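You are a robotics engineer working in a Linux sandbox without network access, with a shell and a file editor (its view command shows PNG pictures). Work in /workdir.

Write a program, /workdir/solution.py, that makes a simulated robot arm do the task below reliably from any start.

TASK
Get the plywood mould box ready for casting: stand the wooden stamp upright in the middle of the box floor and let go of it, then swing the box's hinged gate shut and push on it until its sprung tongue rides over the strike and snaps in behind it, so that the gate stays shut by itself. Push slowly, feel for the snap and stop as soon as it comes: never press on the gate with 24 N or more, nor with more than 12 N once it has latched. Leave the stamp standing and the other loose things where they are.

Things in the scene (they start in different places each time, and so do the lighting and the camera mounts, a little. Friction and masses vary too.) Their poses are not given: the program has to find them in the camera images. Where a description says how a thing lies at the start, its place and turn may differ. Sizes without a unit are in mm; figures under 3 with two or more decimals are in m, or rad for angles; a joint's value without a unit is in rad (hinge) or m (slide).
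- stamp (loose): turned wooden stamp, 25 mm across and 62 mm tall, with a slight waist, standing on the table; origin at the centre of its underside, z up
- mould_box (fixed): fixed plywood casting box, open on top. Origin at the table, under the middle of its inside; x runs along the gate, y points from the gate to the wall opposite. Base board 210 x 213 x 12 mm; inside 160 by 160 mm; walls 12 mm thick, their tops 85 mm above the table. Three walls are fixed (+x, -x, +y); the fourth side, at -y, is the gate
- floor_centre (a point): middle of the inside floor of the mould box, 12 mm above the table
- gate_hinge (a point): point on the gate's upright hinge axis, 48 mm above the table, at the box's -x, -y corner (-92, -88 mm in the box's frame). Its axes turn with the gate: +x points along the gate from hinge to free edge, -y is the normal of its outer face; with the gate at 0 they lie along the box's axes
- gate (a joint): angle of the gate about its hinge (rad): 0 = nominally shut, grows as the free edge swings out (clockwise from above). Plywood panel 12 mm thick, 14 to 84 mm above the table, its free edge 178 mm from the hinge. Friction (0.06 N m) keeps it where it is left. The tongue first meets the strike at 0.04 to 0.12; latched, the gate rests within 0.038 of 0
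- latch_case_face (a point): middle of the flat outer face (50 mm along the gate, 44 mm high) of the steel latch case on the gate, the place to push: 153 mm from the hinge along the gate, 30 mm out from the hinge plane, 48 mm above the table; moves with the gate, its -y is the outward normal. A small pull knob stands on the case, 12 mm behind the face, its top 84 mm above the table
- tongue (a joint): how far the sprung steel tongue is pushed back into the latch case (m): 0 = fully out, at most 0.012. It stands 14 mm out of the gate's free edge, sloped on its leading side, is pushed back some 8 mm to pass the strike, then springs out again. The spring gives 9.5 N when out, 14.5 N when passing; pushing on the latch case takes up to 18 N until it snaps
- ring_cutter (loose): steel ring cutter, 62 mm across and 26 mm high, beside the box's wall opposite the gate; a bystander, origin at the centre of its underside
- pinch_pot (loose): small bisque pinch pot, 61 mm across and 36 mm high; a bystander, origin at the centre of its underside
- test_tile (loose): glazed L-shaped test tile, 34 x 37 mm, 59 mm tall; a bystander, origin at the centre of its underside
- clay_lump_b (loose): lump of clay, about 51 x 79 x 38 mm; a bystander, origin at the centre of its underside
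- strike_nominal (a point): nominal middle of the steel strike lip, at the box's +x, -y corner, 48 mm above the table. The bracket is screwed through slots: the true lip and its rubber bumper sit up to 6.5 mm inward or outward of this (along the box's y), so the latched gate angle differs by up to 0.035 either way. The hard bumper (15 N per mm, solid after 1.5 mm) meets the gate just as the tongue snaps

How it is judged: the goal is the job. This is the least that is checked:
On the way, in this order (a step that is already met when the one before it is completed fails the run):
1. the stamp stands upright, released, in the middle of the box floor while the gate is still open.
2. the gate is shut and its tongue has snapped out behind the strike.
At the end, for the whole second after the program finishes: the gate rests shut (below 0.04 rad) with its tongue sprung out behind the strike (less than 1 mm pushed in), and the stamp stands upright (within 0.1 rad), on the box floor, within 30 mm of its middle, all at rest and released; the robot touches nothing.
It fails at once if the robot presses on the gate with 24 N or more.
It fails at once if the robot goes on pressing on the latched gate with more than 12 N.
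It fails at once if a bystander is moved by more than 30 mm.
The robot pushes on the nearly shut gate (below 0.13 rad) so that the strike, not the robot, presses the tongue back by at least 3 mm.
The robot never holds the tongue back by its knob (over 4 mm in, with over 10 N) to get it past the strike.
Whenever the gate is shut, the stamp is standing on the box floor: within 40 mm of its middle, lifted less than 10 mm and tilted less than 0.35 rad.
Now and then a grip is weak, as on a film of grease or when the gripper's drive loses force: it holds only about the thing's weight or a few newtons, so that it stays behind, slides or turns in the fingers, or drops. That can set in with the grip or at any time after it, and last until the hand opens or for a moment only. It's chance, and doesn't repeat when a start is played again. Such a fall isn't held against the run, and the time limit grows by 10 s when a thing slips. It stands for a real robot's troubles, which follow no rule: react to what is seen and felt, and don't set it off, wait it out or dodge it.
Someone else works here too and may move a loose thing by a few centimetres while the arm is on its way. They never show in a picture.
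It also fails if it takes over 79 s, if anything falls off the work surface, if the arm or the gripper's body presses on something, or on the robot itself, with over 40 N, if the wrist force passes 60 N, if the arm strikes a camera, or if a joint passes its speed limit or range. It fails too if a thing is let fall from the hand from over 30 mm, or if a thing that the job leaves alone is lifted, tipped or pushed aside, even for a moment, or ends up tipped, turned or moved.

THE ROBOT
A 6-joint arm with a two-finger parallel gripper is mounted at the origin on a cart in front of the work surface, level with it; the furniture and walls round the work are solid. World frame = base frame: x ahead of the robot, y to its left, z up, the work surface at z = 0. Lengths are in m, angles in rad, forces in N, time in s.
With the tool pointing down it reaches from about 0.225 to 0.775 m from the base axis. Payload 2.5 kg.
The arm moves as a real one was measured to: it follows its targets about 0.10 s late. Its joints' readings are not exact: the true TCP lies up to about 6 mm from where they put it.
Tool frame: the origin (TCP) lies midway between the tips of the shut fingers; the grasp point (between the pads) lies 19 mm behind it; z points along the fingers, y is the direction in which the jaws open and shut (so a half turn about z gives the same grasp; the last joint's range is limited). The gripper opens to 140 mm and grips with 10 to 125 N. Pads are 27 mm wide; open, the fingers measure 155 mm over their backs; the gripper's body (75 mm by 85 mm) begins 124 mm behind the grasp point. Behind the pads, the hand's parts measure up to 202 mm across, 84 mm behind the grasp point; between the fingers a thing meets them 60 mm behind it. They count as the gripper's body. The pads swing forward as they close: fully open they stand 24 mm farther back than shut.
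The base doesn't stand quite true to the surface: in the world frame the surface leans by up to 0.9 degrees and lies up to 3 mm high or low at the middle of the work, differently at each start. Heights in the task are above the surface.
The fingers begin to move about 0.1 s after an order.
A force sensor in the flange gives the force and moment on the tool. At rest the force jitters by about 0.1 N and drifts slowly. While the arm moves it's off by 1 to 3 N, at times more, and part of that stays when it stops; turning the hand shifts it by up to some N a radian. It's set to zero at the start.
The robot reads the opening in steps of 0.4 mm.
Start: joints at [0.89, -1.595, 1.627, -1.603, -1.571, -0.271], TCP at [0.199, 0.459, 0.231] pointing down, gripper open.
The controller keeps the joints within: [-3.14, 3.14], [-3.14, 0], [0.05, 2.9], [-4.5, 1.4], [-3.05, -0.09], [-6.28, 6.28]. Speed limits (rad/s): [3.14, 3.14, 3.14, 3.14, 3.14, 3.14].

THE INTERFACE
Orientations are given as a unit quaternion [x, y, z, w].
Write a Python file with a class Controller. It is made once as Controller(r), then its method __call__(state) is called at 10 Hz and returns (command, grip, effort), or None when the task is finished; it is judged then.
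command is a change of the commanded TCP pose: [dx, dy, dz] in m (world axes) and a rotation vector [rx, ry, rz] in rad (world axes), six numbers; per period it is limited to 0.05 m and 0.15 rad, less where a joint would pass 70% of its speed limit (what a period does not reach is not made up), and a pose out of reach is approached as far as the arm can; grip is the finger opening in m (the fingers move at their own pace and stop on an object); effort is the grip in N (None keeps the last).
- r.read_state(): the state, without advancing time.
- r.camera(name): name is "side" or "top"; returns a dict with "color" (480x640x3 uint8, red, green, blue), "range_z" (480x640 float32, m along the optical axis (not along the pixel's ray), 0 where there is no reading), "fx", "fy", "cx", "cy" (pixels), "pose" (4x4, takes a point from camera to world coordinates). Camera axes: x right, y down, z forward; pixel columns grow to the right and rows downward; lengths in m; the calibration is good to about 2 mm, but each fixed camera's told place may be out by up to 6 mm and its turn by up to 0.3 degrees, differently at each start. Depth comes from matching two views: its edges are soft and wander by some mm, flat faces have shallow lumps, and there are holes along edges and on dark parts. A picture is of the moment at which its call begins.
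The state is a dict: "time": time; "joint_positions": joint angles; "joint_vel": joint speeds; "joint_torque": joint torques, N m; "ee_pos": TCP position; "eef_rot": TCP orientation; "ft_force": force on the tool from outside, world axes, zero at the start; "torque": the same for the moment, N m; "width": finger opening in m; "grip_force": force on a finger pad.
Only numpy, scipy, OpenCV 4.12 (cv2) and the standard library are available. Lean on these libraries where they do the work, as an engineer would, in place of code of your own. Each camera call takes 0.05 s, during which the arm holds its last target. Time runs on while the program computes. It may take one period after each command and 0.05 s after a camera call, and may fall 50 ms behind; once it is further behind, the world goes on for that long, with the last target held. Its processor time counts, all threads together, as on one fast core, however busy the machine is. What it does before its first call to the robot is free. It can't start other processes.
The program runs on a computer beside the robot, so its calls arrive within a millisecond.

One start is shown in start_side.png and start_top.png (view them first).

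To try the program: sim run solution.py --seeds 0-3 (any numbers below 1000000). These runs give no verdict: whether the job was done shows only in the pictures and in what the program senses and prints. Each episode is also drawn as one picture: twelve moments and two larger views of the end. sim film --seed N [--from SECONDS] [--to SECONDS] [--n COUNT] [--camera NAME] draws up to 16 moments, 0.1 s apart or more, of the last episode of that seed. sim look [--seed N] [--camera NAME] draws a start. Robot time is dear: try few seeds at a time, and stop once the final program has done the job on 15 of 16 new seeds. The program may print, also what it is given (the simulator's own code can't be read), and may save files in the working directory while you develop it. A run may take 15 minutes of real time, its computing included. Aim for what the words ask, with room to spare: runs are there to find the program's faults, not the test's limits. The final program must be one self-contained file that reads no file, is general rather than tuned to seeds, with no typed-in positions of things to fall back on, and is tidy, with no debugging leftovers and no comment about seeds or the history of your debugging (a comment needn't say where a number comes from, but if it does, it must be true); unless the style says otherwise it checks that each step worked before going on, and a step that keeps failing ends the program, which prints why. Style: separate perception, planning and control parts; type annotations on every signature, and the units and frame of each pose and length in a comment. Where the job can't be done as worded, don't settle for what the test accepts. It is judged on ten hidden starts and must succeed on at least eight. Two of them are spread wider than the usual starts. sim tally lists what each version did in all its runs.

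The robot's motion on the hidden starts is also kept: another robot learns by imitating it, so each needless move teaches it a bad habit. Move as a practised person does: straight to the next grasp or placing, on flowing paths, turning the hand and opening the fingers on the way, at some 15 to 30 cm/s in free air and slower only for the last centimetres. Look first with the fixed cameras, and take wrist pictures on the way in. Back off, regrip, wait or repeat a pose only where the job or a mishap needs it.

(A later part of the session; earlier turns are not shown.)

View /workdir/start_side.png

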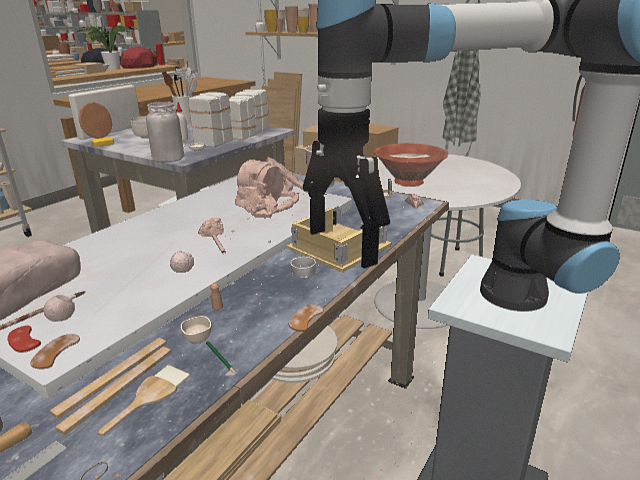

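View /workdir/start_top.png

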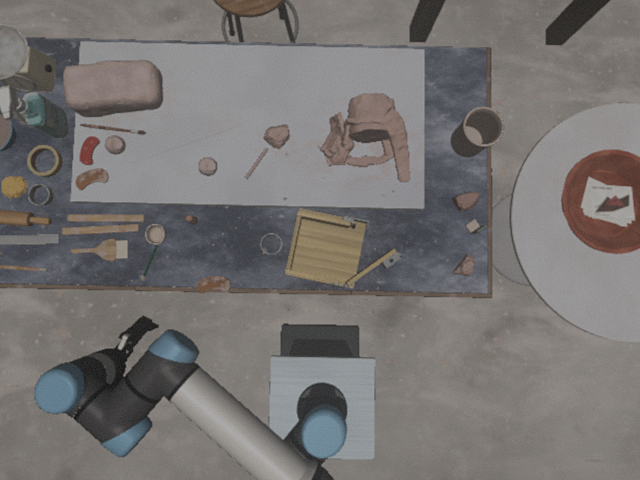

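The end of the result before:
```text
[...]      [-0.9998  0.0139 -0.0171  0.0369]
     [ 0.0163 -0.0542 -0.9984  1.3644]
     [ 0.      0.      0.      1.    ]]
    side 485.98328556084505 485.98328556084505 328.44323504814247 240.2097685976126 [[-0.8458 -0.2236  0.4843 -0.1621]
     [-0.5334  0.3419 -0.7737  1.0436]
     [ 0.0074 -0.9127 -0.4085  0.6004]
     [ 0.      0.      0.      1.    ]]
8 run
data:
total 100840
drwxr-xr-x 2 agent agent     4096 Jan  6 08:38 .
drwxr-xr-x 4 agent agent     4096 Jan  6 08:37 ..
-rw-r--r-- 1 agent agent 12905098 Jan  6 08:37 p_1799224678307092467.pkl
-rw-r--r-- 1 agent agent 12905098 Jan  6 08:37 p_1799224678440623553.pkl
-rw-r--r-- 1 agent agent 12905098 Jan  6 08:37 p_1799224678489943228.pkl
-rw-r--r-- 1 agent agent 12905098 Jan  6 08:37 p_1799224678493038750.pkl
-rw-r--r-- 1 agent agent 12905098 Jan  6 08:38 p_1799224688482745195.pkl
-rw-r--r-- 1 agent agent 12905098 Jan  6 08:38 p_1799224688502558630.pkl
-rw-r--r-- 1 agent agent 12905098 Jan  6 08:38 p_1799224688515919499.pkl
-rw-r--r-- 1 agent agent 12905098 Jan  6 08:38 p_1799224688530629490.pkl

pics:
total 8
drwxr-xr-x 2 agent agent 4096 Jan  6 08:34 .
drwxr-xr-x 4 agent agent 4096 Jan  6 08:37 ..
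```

```bash
cd /workdir; cat > v.py <<'E'
import numpy as np,pickle,glob,cv2
zs=[1.3752,1.3686,1.3958,1.388,1.368,1.3949,1.3963,1.3644]
import os
for f in glob.glob('data/p_*.pkl'):
    d=pickle.load(open(f,'rb'));i=np.argmin(abs(np.array(zs)-d['top'][0]['pose'][2,3]));os.rename(f,'data/s%d.pkl'%i)
def cloud(c):
    v,u=np.mgrid[:480,:640];z=c['range_z']
    P=np.stack([(u-c['cx'])/c['fx']*z,(v-c['cy'])/c['fy']*z,z],-1)
    return P@c['pose'][:3,:3].T+c['pose'][:3,3]
rows=[];rs=[]
for i in range(8):
    d=pickle.load(open('data/s%d.pkl'%i,'rb'));c=d['top'][0]
    P=cloud(c);h=cv2.applyColorMap(np.clip((P[...,2]+.02)/.13*255,0,255).astype('u1'),cv2.COLORMAP_TURBO);h[c['range_z']==0]=0
    sl=np.s_[170:320,120:500]
    rows.append(cv2.resize(np.hstack([cv2.convertScaleAbs(c['color'][sl][...,::-1],alpha=1.4),h[sl]]),None,fx=2.4,fy=2.4,interpolation=cv2.INTER_NEAREST))
    c=d['side'][0]
    P=cloud(c);h=cv2.applyColorMap(np.clip((P[...,2]+.02)/.13*255,0,255).astype('u1'),cv2.COLORMAP_TURBO);h[c['range_z']==0]=0
    sl=np.s_[170:360,140:460]
    rs.append(cv2.resize(np.hstack([c['color'][sl][...,::-1],h[sl]]),None,fx=2.5,fy=2.5,interpolation=cv2.INTER_NEAREST))
cv2.imwrite('a.png',np.vstack(rows[:4]));cv2.imwrite('b.png',np.vstack(rows[4:]));cv2.imwrite('c.png',np.vstack(rs[:4]))
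E
python3 v.py
```

View /workdir/a.png

View /workdir/b.png

View /workdir/c.png

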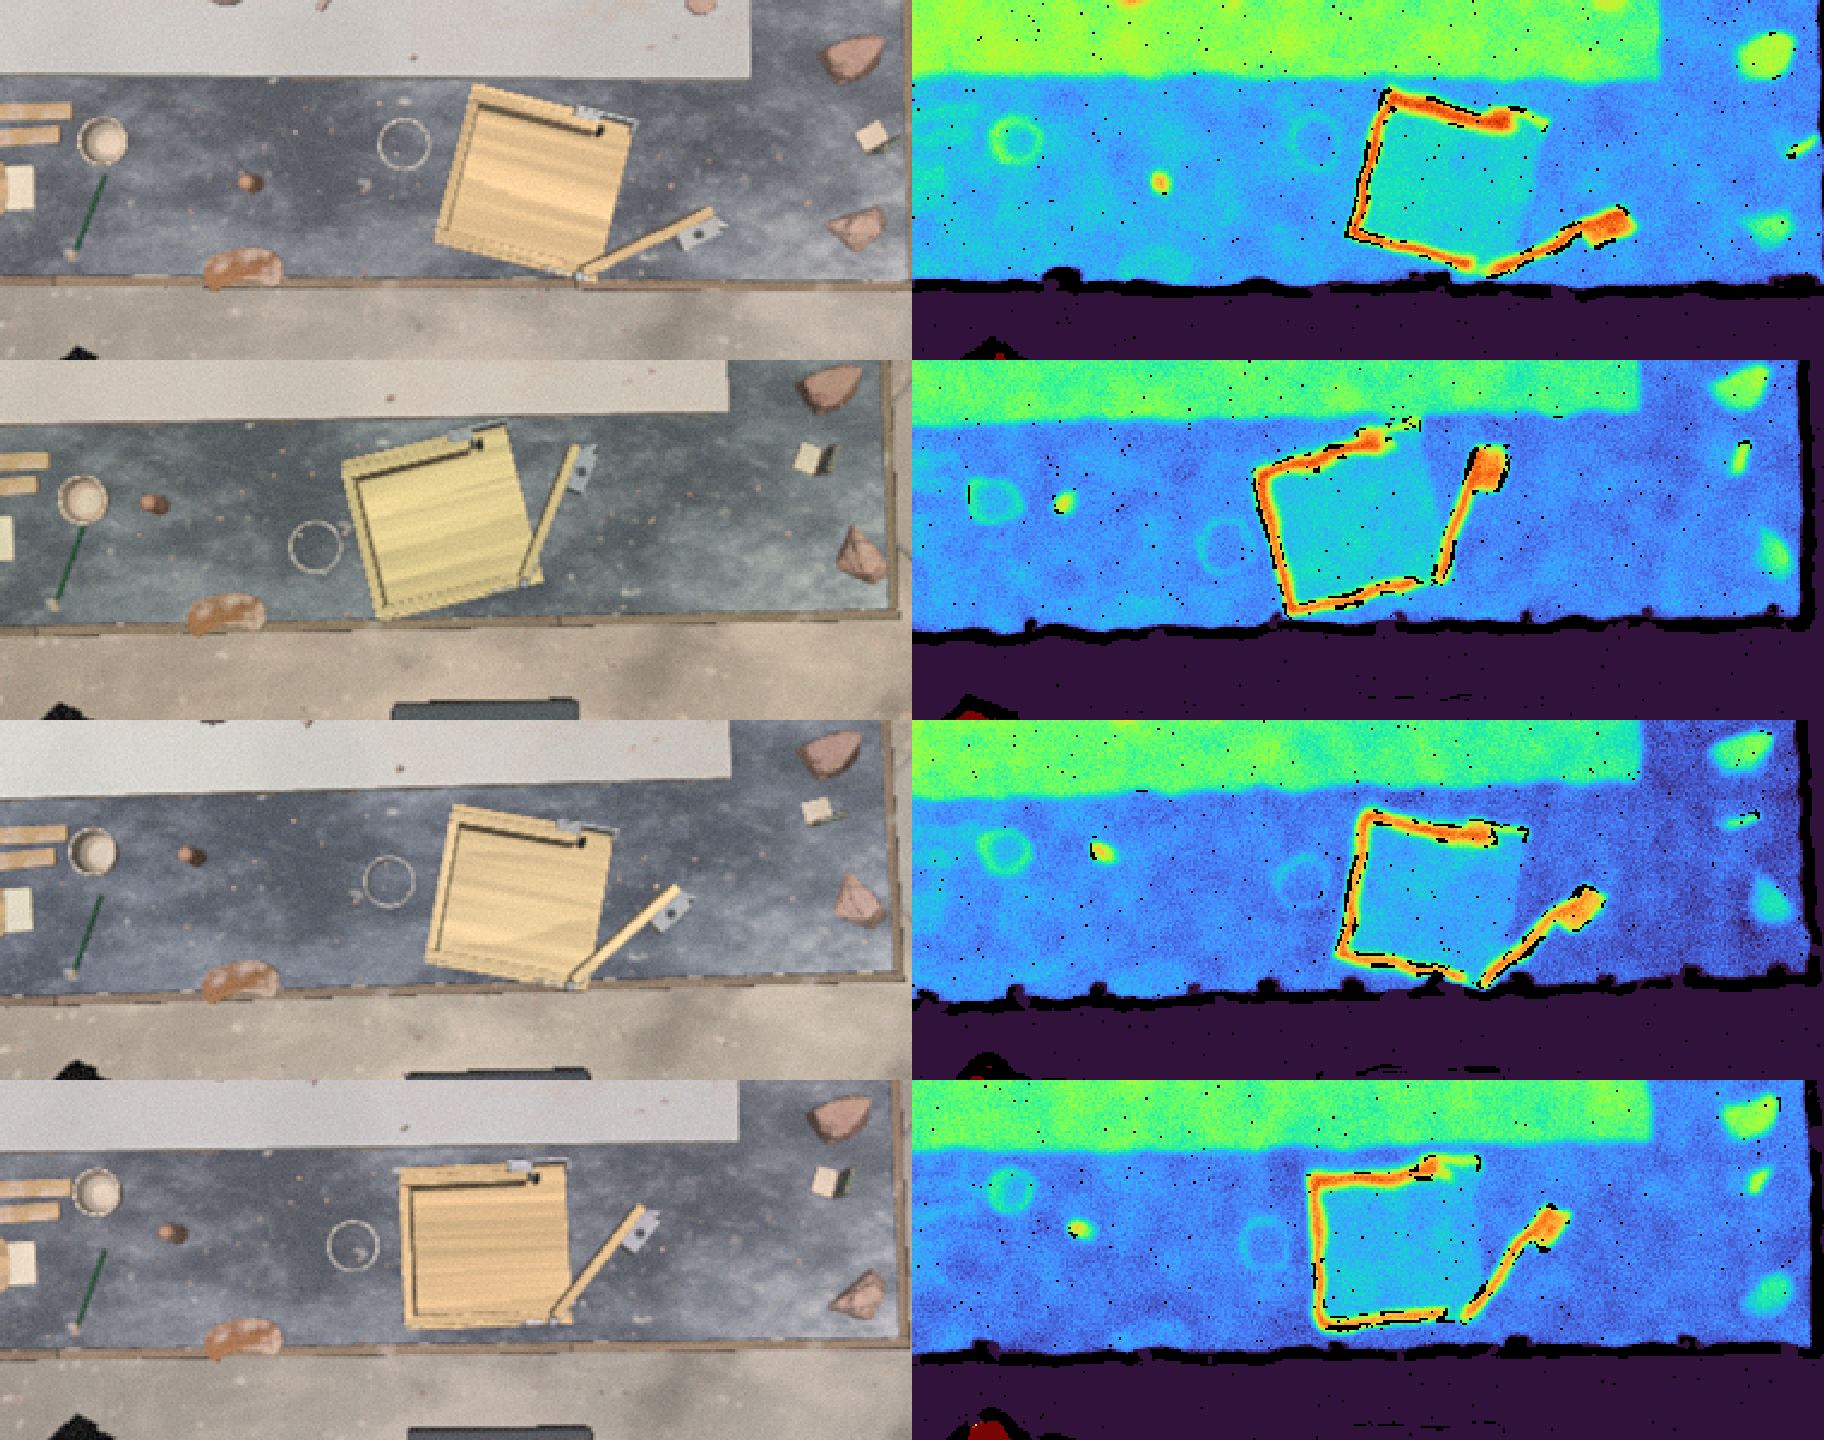

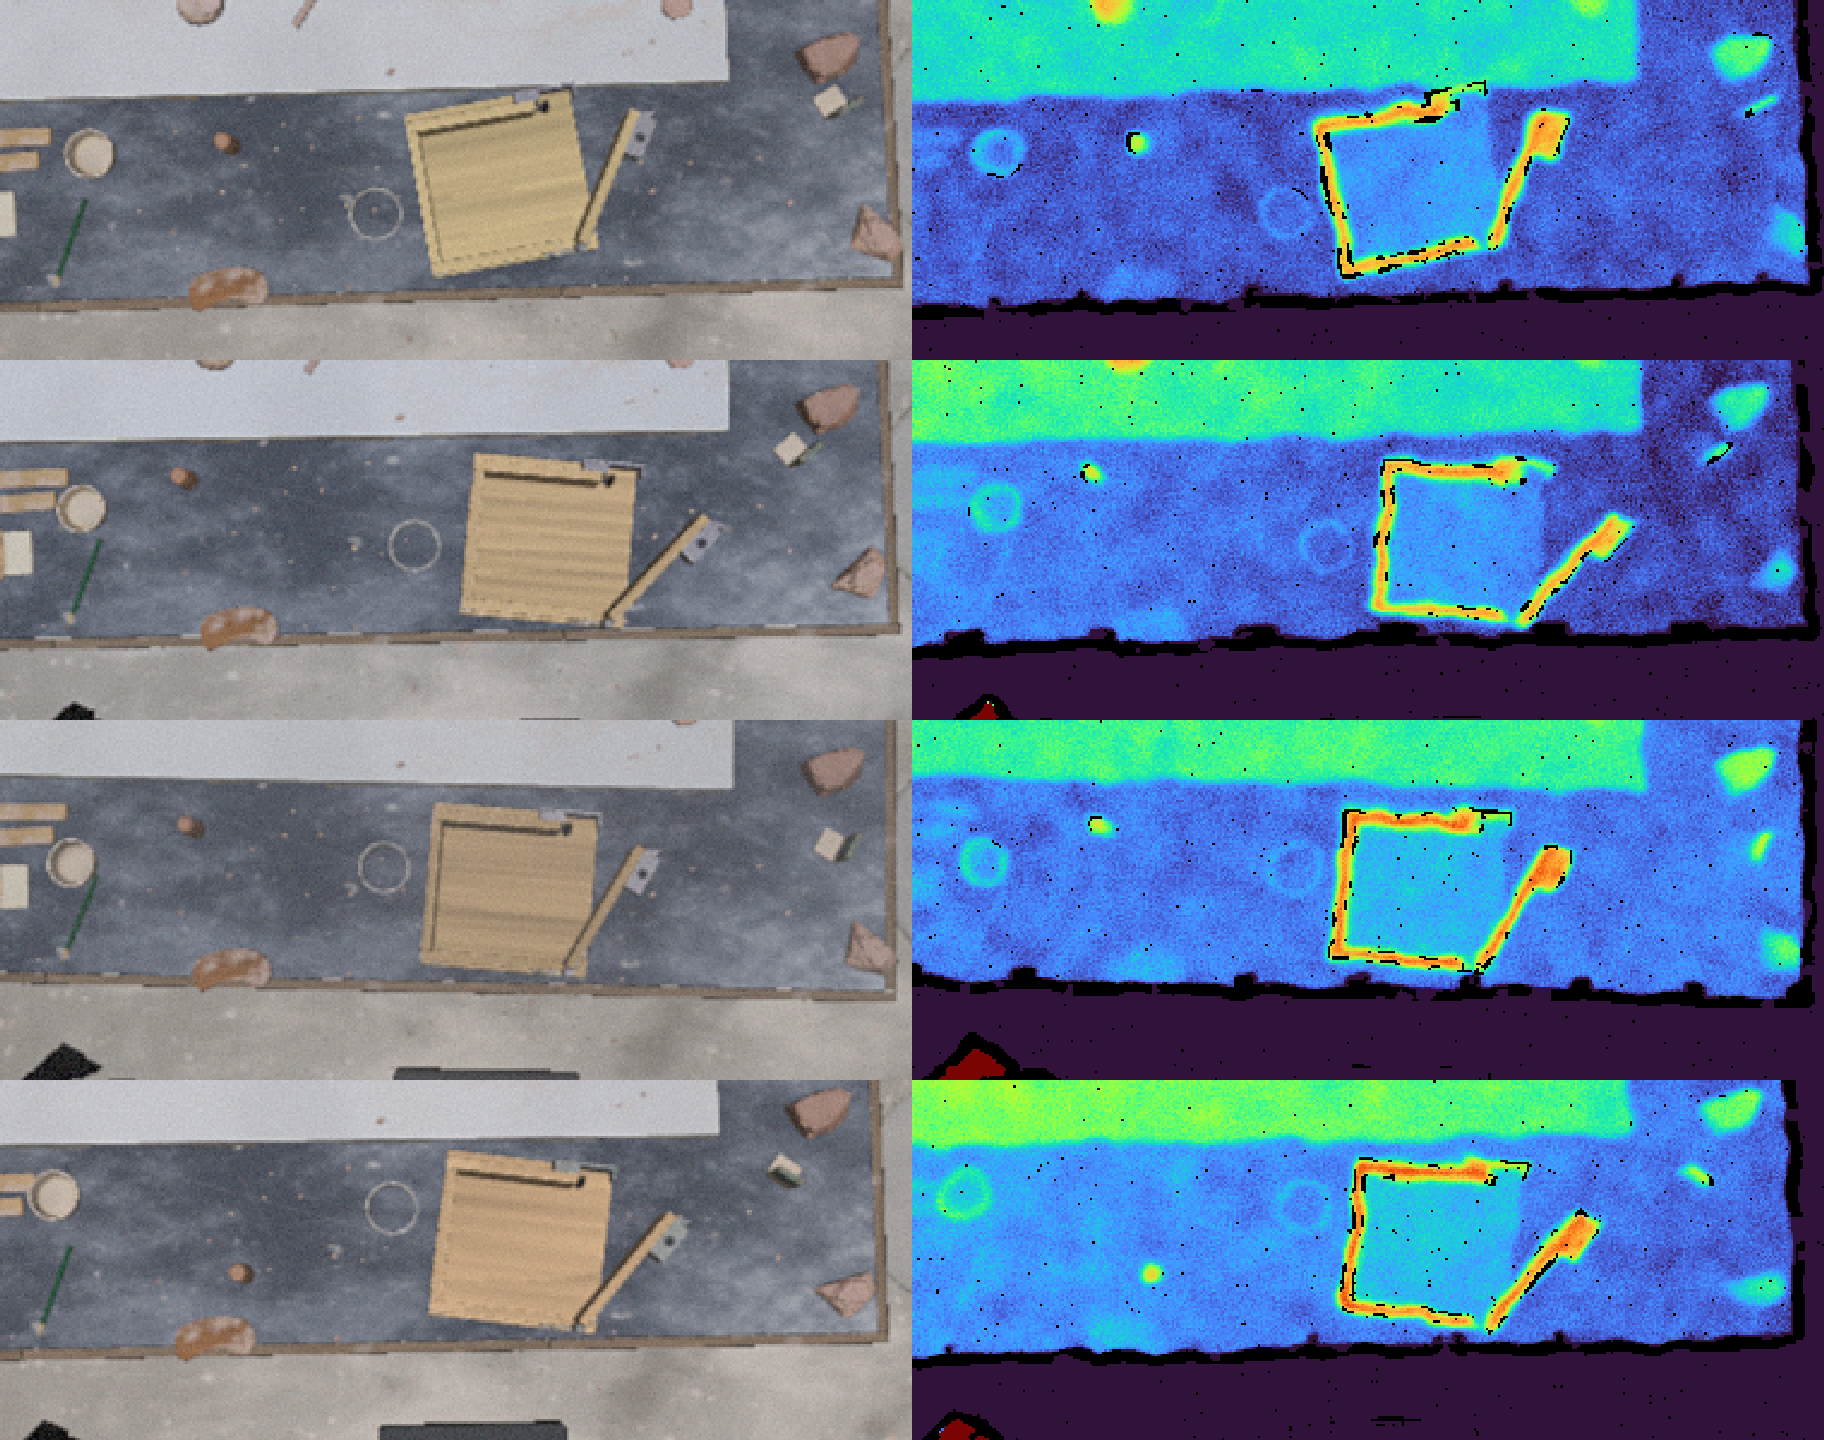

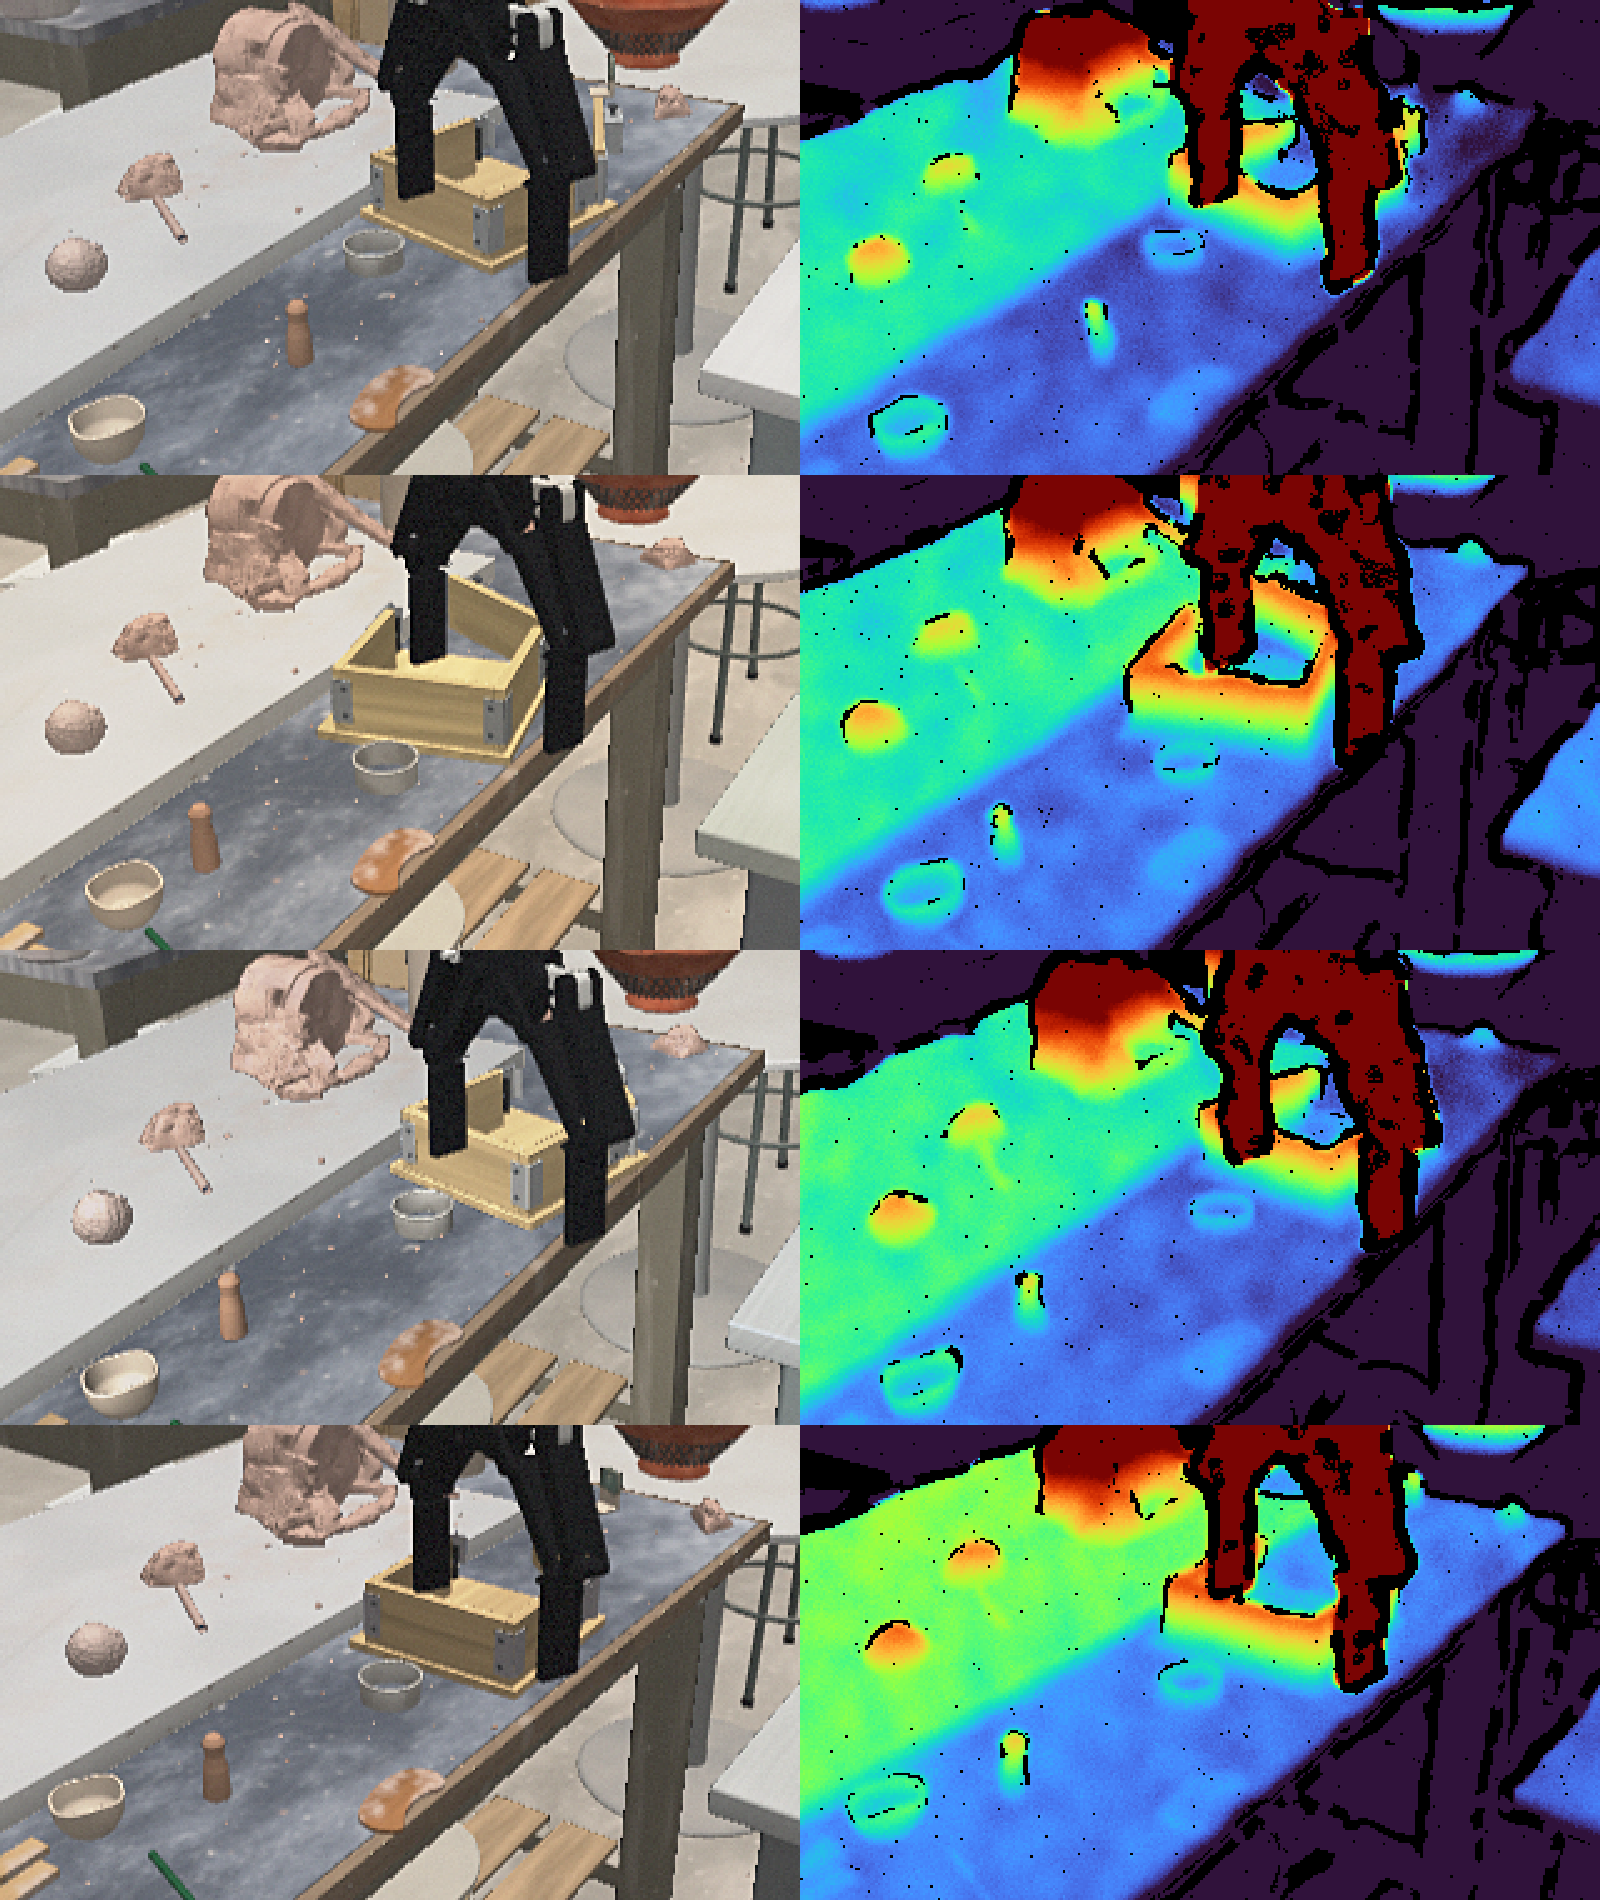

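```bash
cd /workdir; cat > u.py <<'E'
import numpy as np,pickle,glob,cv2
def cloud(c):
    v,u=np.mgrid[:480,:640];z=c['range_z']
    P=np.stack([(u-c['cx'])/c['fx']*z,(v-c['cy'])/c['fy']*z,z],-1)
    return P@c['pose'][:3,:3].T+c['pose'][:3,3]
def proj(c,P):
    q=(np.asarray(P)-c['pose'][:3,3])@c['pose'][:3,:3]
    return np.stack([q[...,0]/q[...,2]*c['fx']+c['cx'],q[...,1]/q[...,2]*c['fy']+c['cy']],-1)
def load(i): return pickle.load(open('data/s%d.pkl'%i,'rb'))
E
cat > v2.py <<'E'
from u import *
T=[];S=[];F=[]
for i in range(8):
    d=load(i);out=[]
    for n in('top','side'):
        c=d[n][0];P=cloud(c);m=(P[...,0]>.35)&(P[...,0]<.52)&(P[...,1]>-.35)&(P[...,1]<.7)&(abs(P[...,2])<.03)&(c['range_z']>0)
        p=P[m];A=np.c_[p[:,0]-.45,p[:,1]-.2,np.ones(len(p))];k=np.ones(len(p),bool)
        for t in(.01,.006,.005,.005,.005):
            w=np.linalg.lstsq(A[k],p[k,2],rcond=None)[0];k=abs(A@w-p[:,2])<t
        dz=(d[n][1]['range_z']-c['range_z'])[m]
        print(i,n,w.round(4),'res',np.std((A@w-p[:,2])[k]).round(4),'frame diff',np.std(dz[abs(dz)<.03]).round(4))
    c=d['top'][0];P=cloud(c);m=(P[...,0]>.35)&(P[...,0]<.54)&(P[...,1]>.2)&(P[...,1]<.5)&(P[...,2]>.045)&(P[...,2]<.08)
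    s=np.median(P[m],0);print('stamp',s,m.sum())
    for n,L,r in(('top',T,12),('side',S,22)):
        c=d[n][0];u,v=proj(c,[s[0],s[1],.03]).round().astype(int)
        L.append(cv2.resize(c['color'][v-r:v+r,u-r:u+r,::-1],(440,440),interpolation=cv2.INTER_NEAREST))
cv2.imwrite('a.png',np.vstack([np.hstack(S[:4]),np.hstack(S[4:]),np.hstack(T[:4])]))
d=load(0)
cv2.imwrite('b.png',np.hstack([cv2.resize(cv2.convertScaleAbs(d['side'][0]['color'][100:280,280:420,::-1],alpha=2),None,fx=5,fy=5,interpolation=cv2.INTER_NEAREST),cv2.resize(cv2.convertScaleAbs(d['top'][0]['color'][290:470,30:200,::-1],alpha=2),None,fx=5,fy=5,interpolation=cv2.INTER_NEAREST)]))
E
python3 v2.py
```

View /workdir/a.png

View /workdir/b.png

```text
0 top [0.0163 0.009  0.0102] res 0.0026 frame diff 0.0047
0 side [-0.0064  0.0131 -0.0072] res 0.002 frame diff 0.0043
stamp [0.47603943 0.32610808 0.05813197] 42
1 top [-0.0072  0.0049  0.0046] res 0.0026 frame diff 0.0046
1 side [ 0.001 -0.002  0.   ] res 0.0022 frame diff 0.004
stamp [0.5003185  0.42625456 0.0535437 ] 22
2 top [0.0085 0.012  0.0016] res 0.0026 frame diff 0.0051
2 side [ 0.002   0.0155 -0.0046] res 0.0021 frame diff 0.0043
stamp [0.5337304  0.39168635 0.05347549] 30
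3 top [0.0296 0.0014 0.0007] res 0.0026 frame diff 0.0049
3 side [0.0241 0.0015 0.001 ] res 0.0022 frame diff 0.0045
stamp [0.50425162 0.41900108 0.05200311] 23
4 top [ 0.0108  0.     -0.0059] res 0.0025 frame diff 0.0047
4 side [-0.002   0.0002 -0.0049] res 0.0021 frame diff 0.0043
stamp [0.53862966 0.33624342 0.04668389] 6
5 top [ 0.0176  0.0111 -0.0022] res 0.0026 frame diff 0.005
5 side [0.0062 0.0166 0.0017] res 0.0021 frame diff 0.0039
stamp [nan nan nan] 0
numpy/_core/fromnumeric.py:3860: RuntimeWarning: Mean of empty slice.
  return _methods._mean(a, axis=axis, dtype=dtype,
numpy/_core/_methods.py:136: RuntimeWarning: invalid value encountered in divide
  ret = um.true_divide(
/workdir/v2.py:15: RuntimeWarning: invalid value encountered in cast
  c=d[n][0];u,v=proj(c,[s[0],s[1],.03]).round().astype(int)
/workdir/v2.py:16: RuntimeWarning: overflow encountered in scalar subtract
  L.append(cv2.resize(c['color'][v-r:v+r,u-r:u+r,::-1],(440,440),interpolation=cv2.INTER_NEAREST))
Traceback (most recent call last):
  File "/workdir/v2.py", line 16, in <module>
    L.append(cv2.resize(c['color'][v-r:v+r,u-r:u+r,::-1],(440,440),interpolation=cv2.INTER_NEAREST))
             ~~~~~~~~~~^^^^^^^^^^^^^^^^^^^^^^^^^^^^^^^^^^^^^^^^^^^^^^^^^^^^^^^^^^^^^^^^^^^^^^^^^^^^
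cv2.error: OpenCV(4.12.0) /io/opencv/modules/imgproc/src/resize.cpp:4208: error: (-215:Assertion failed) !ssize.empty() in function 'resize'
```

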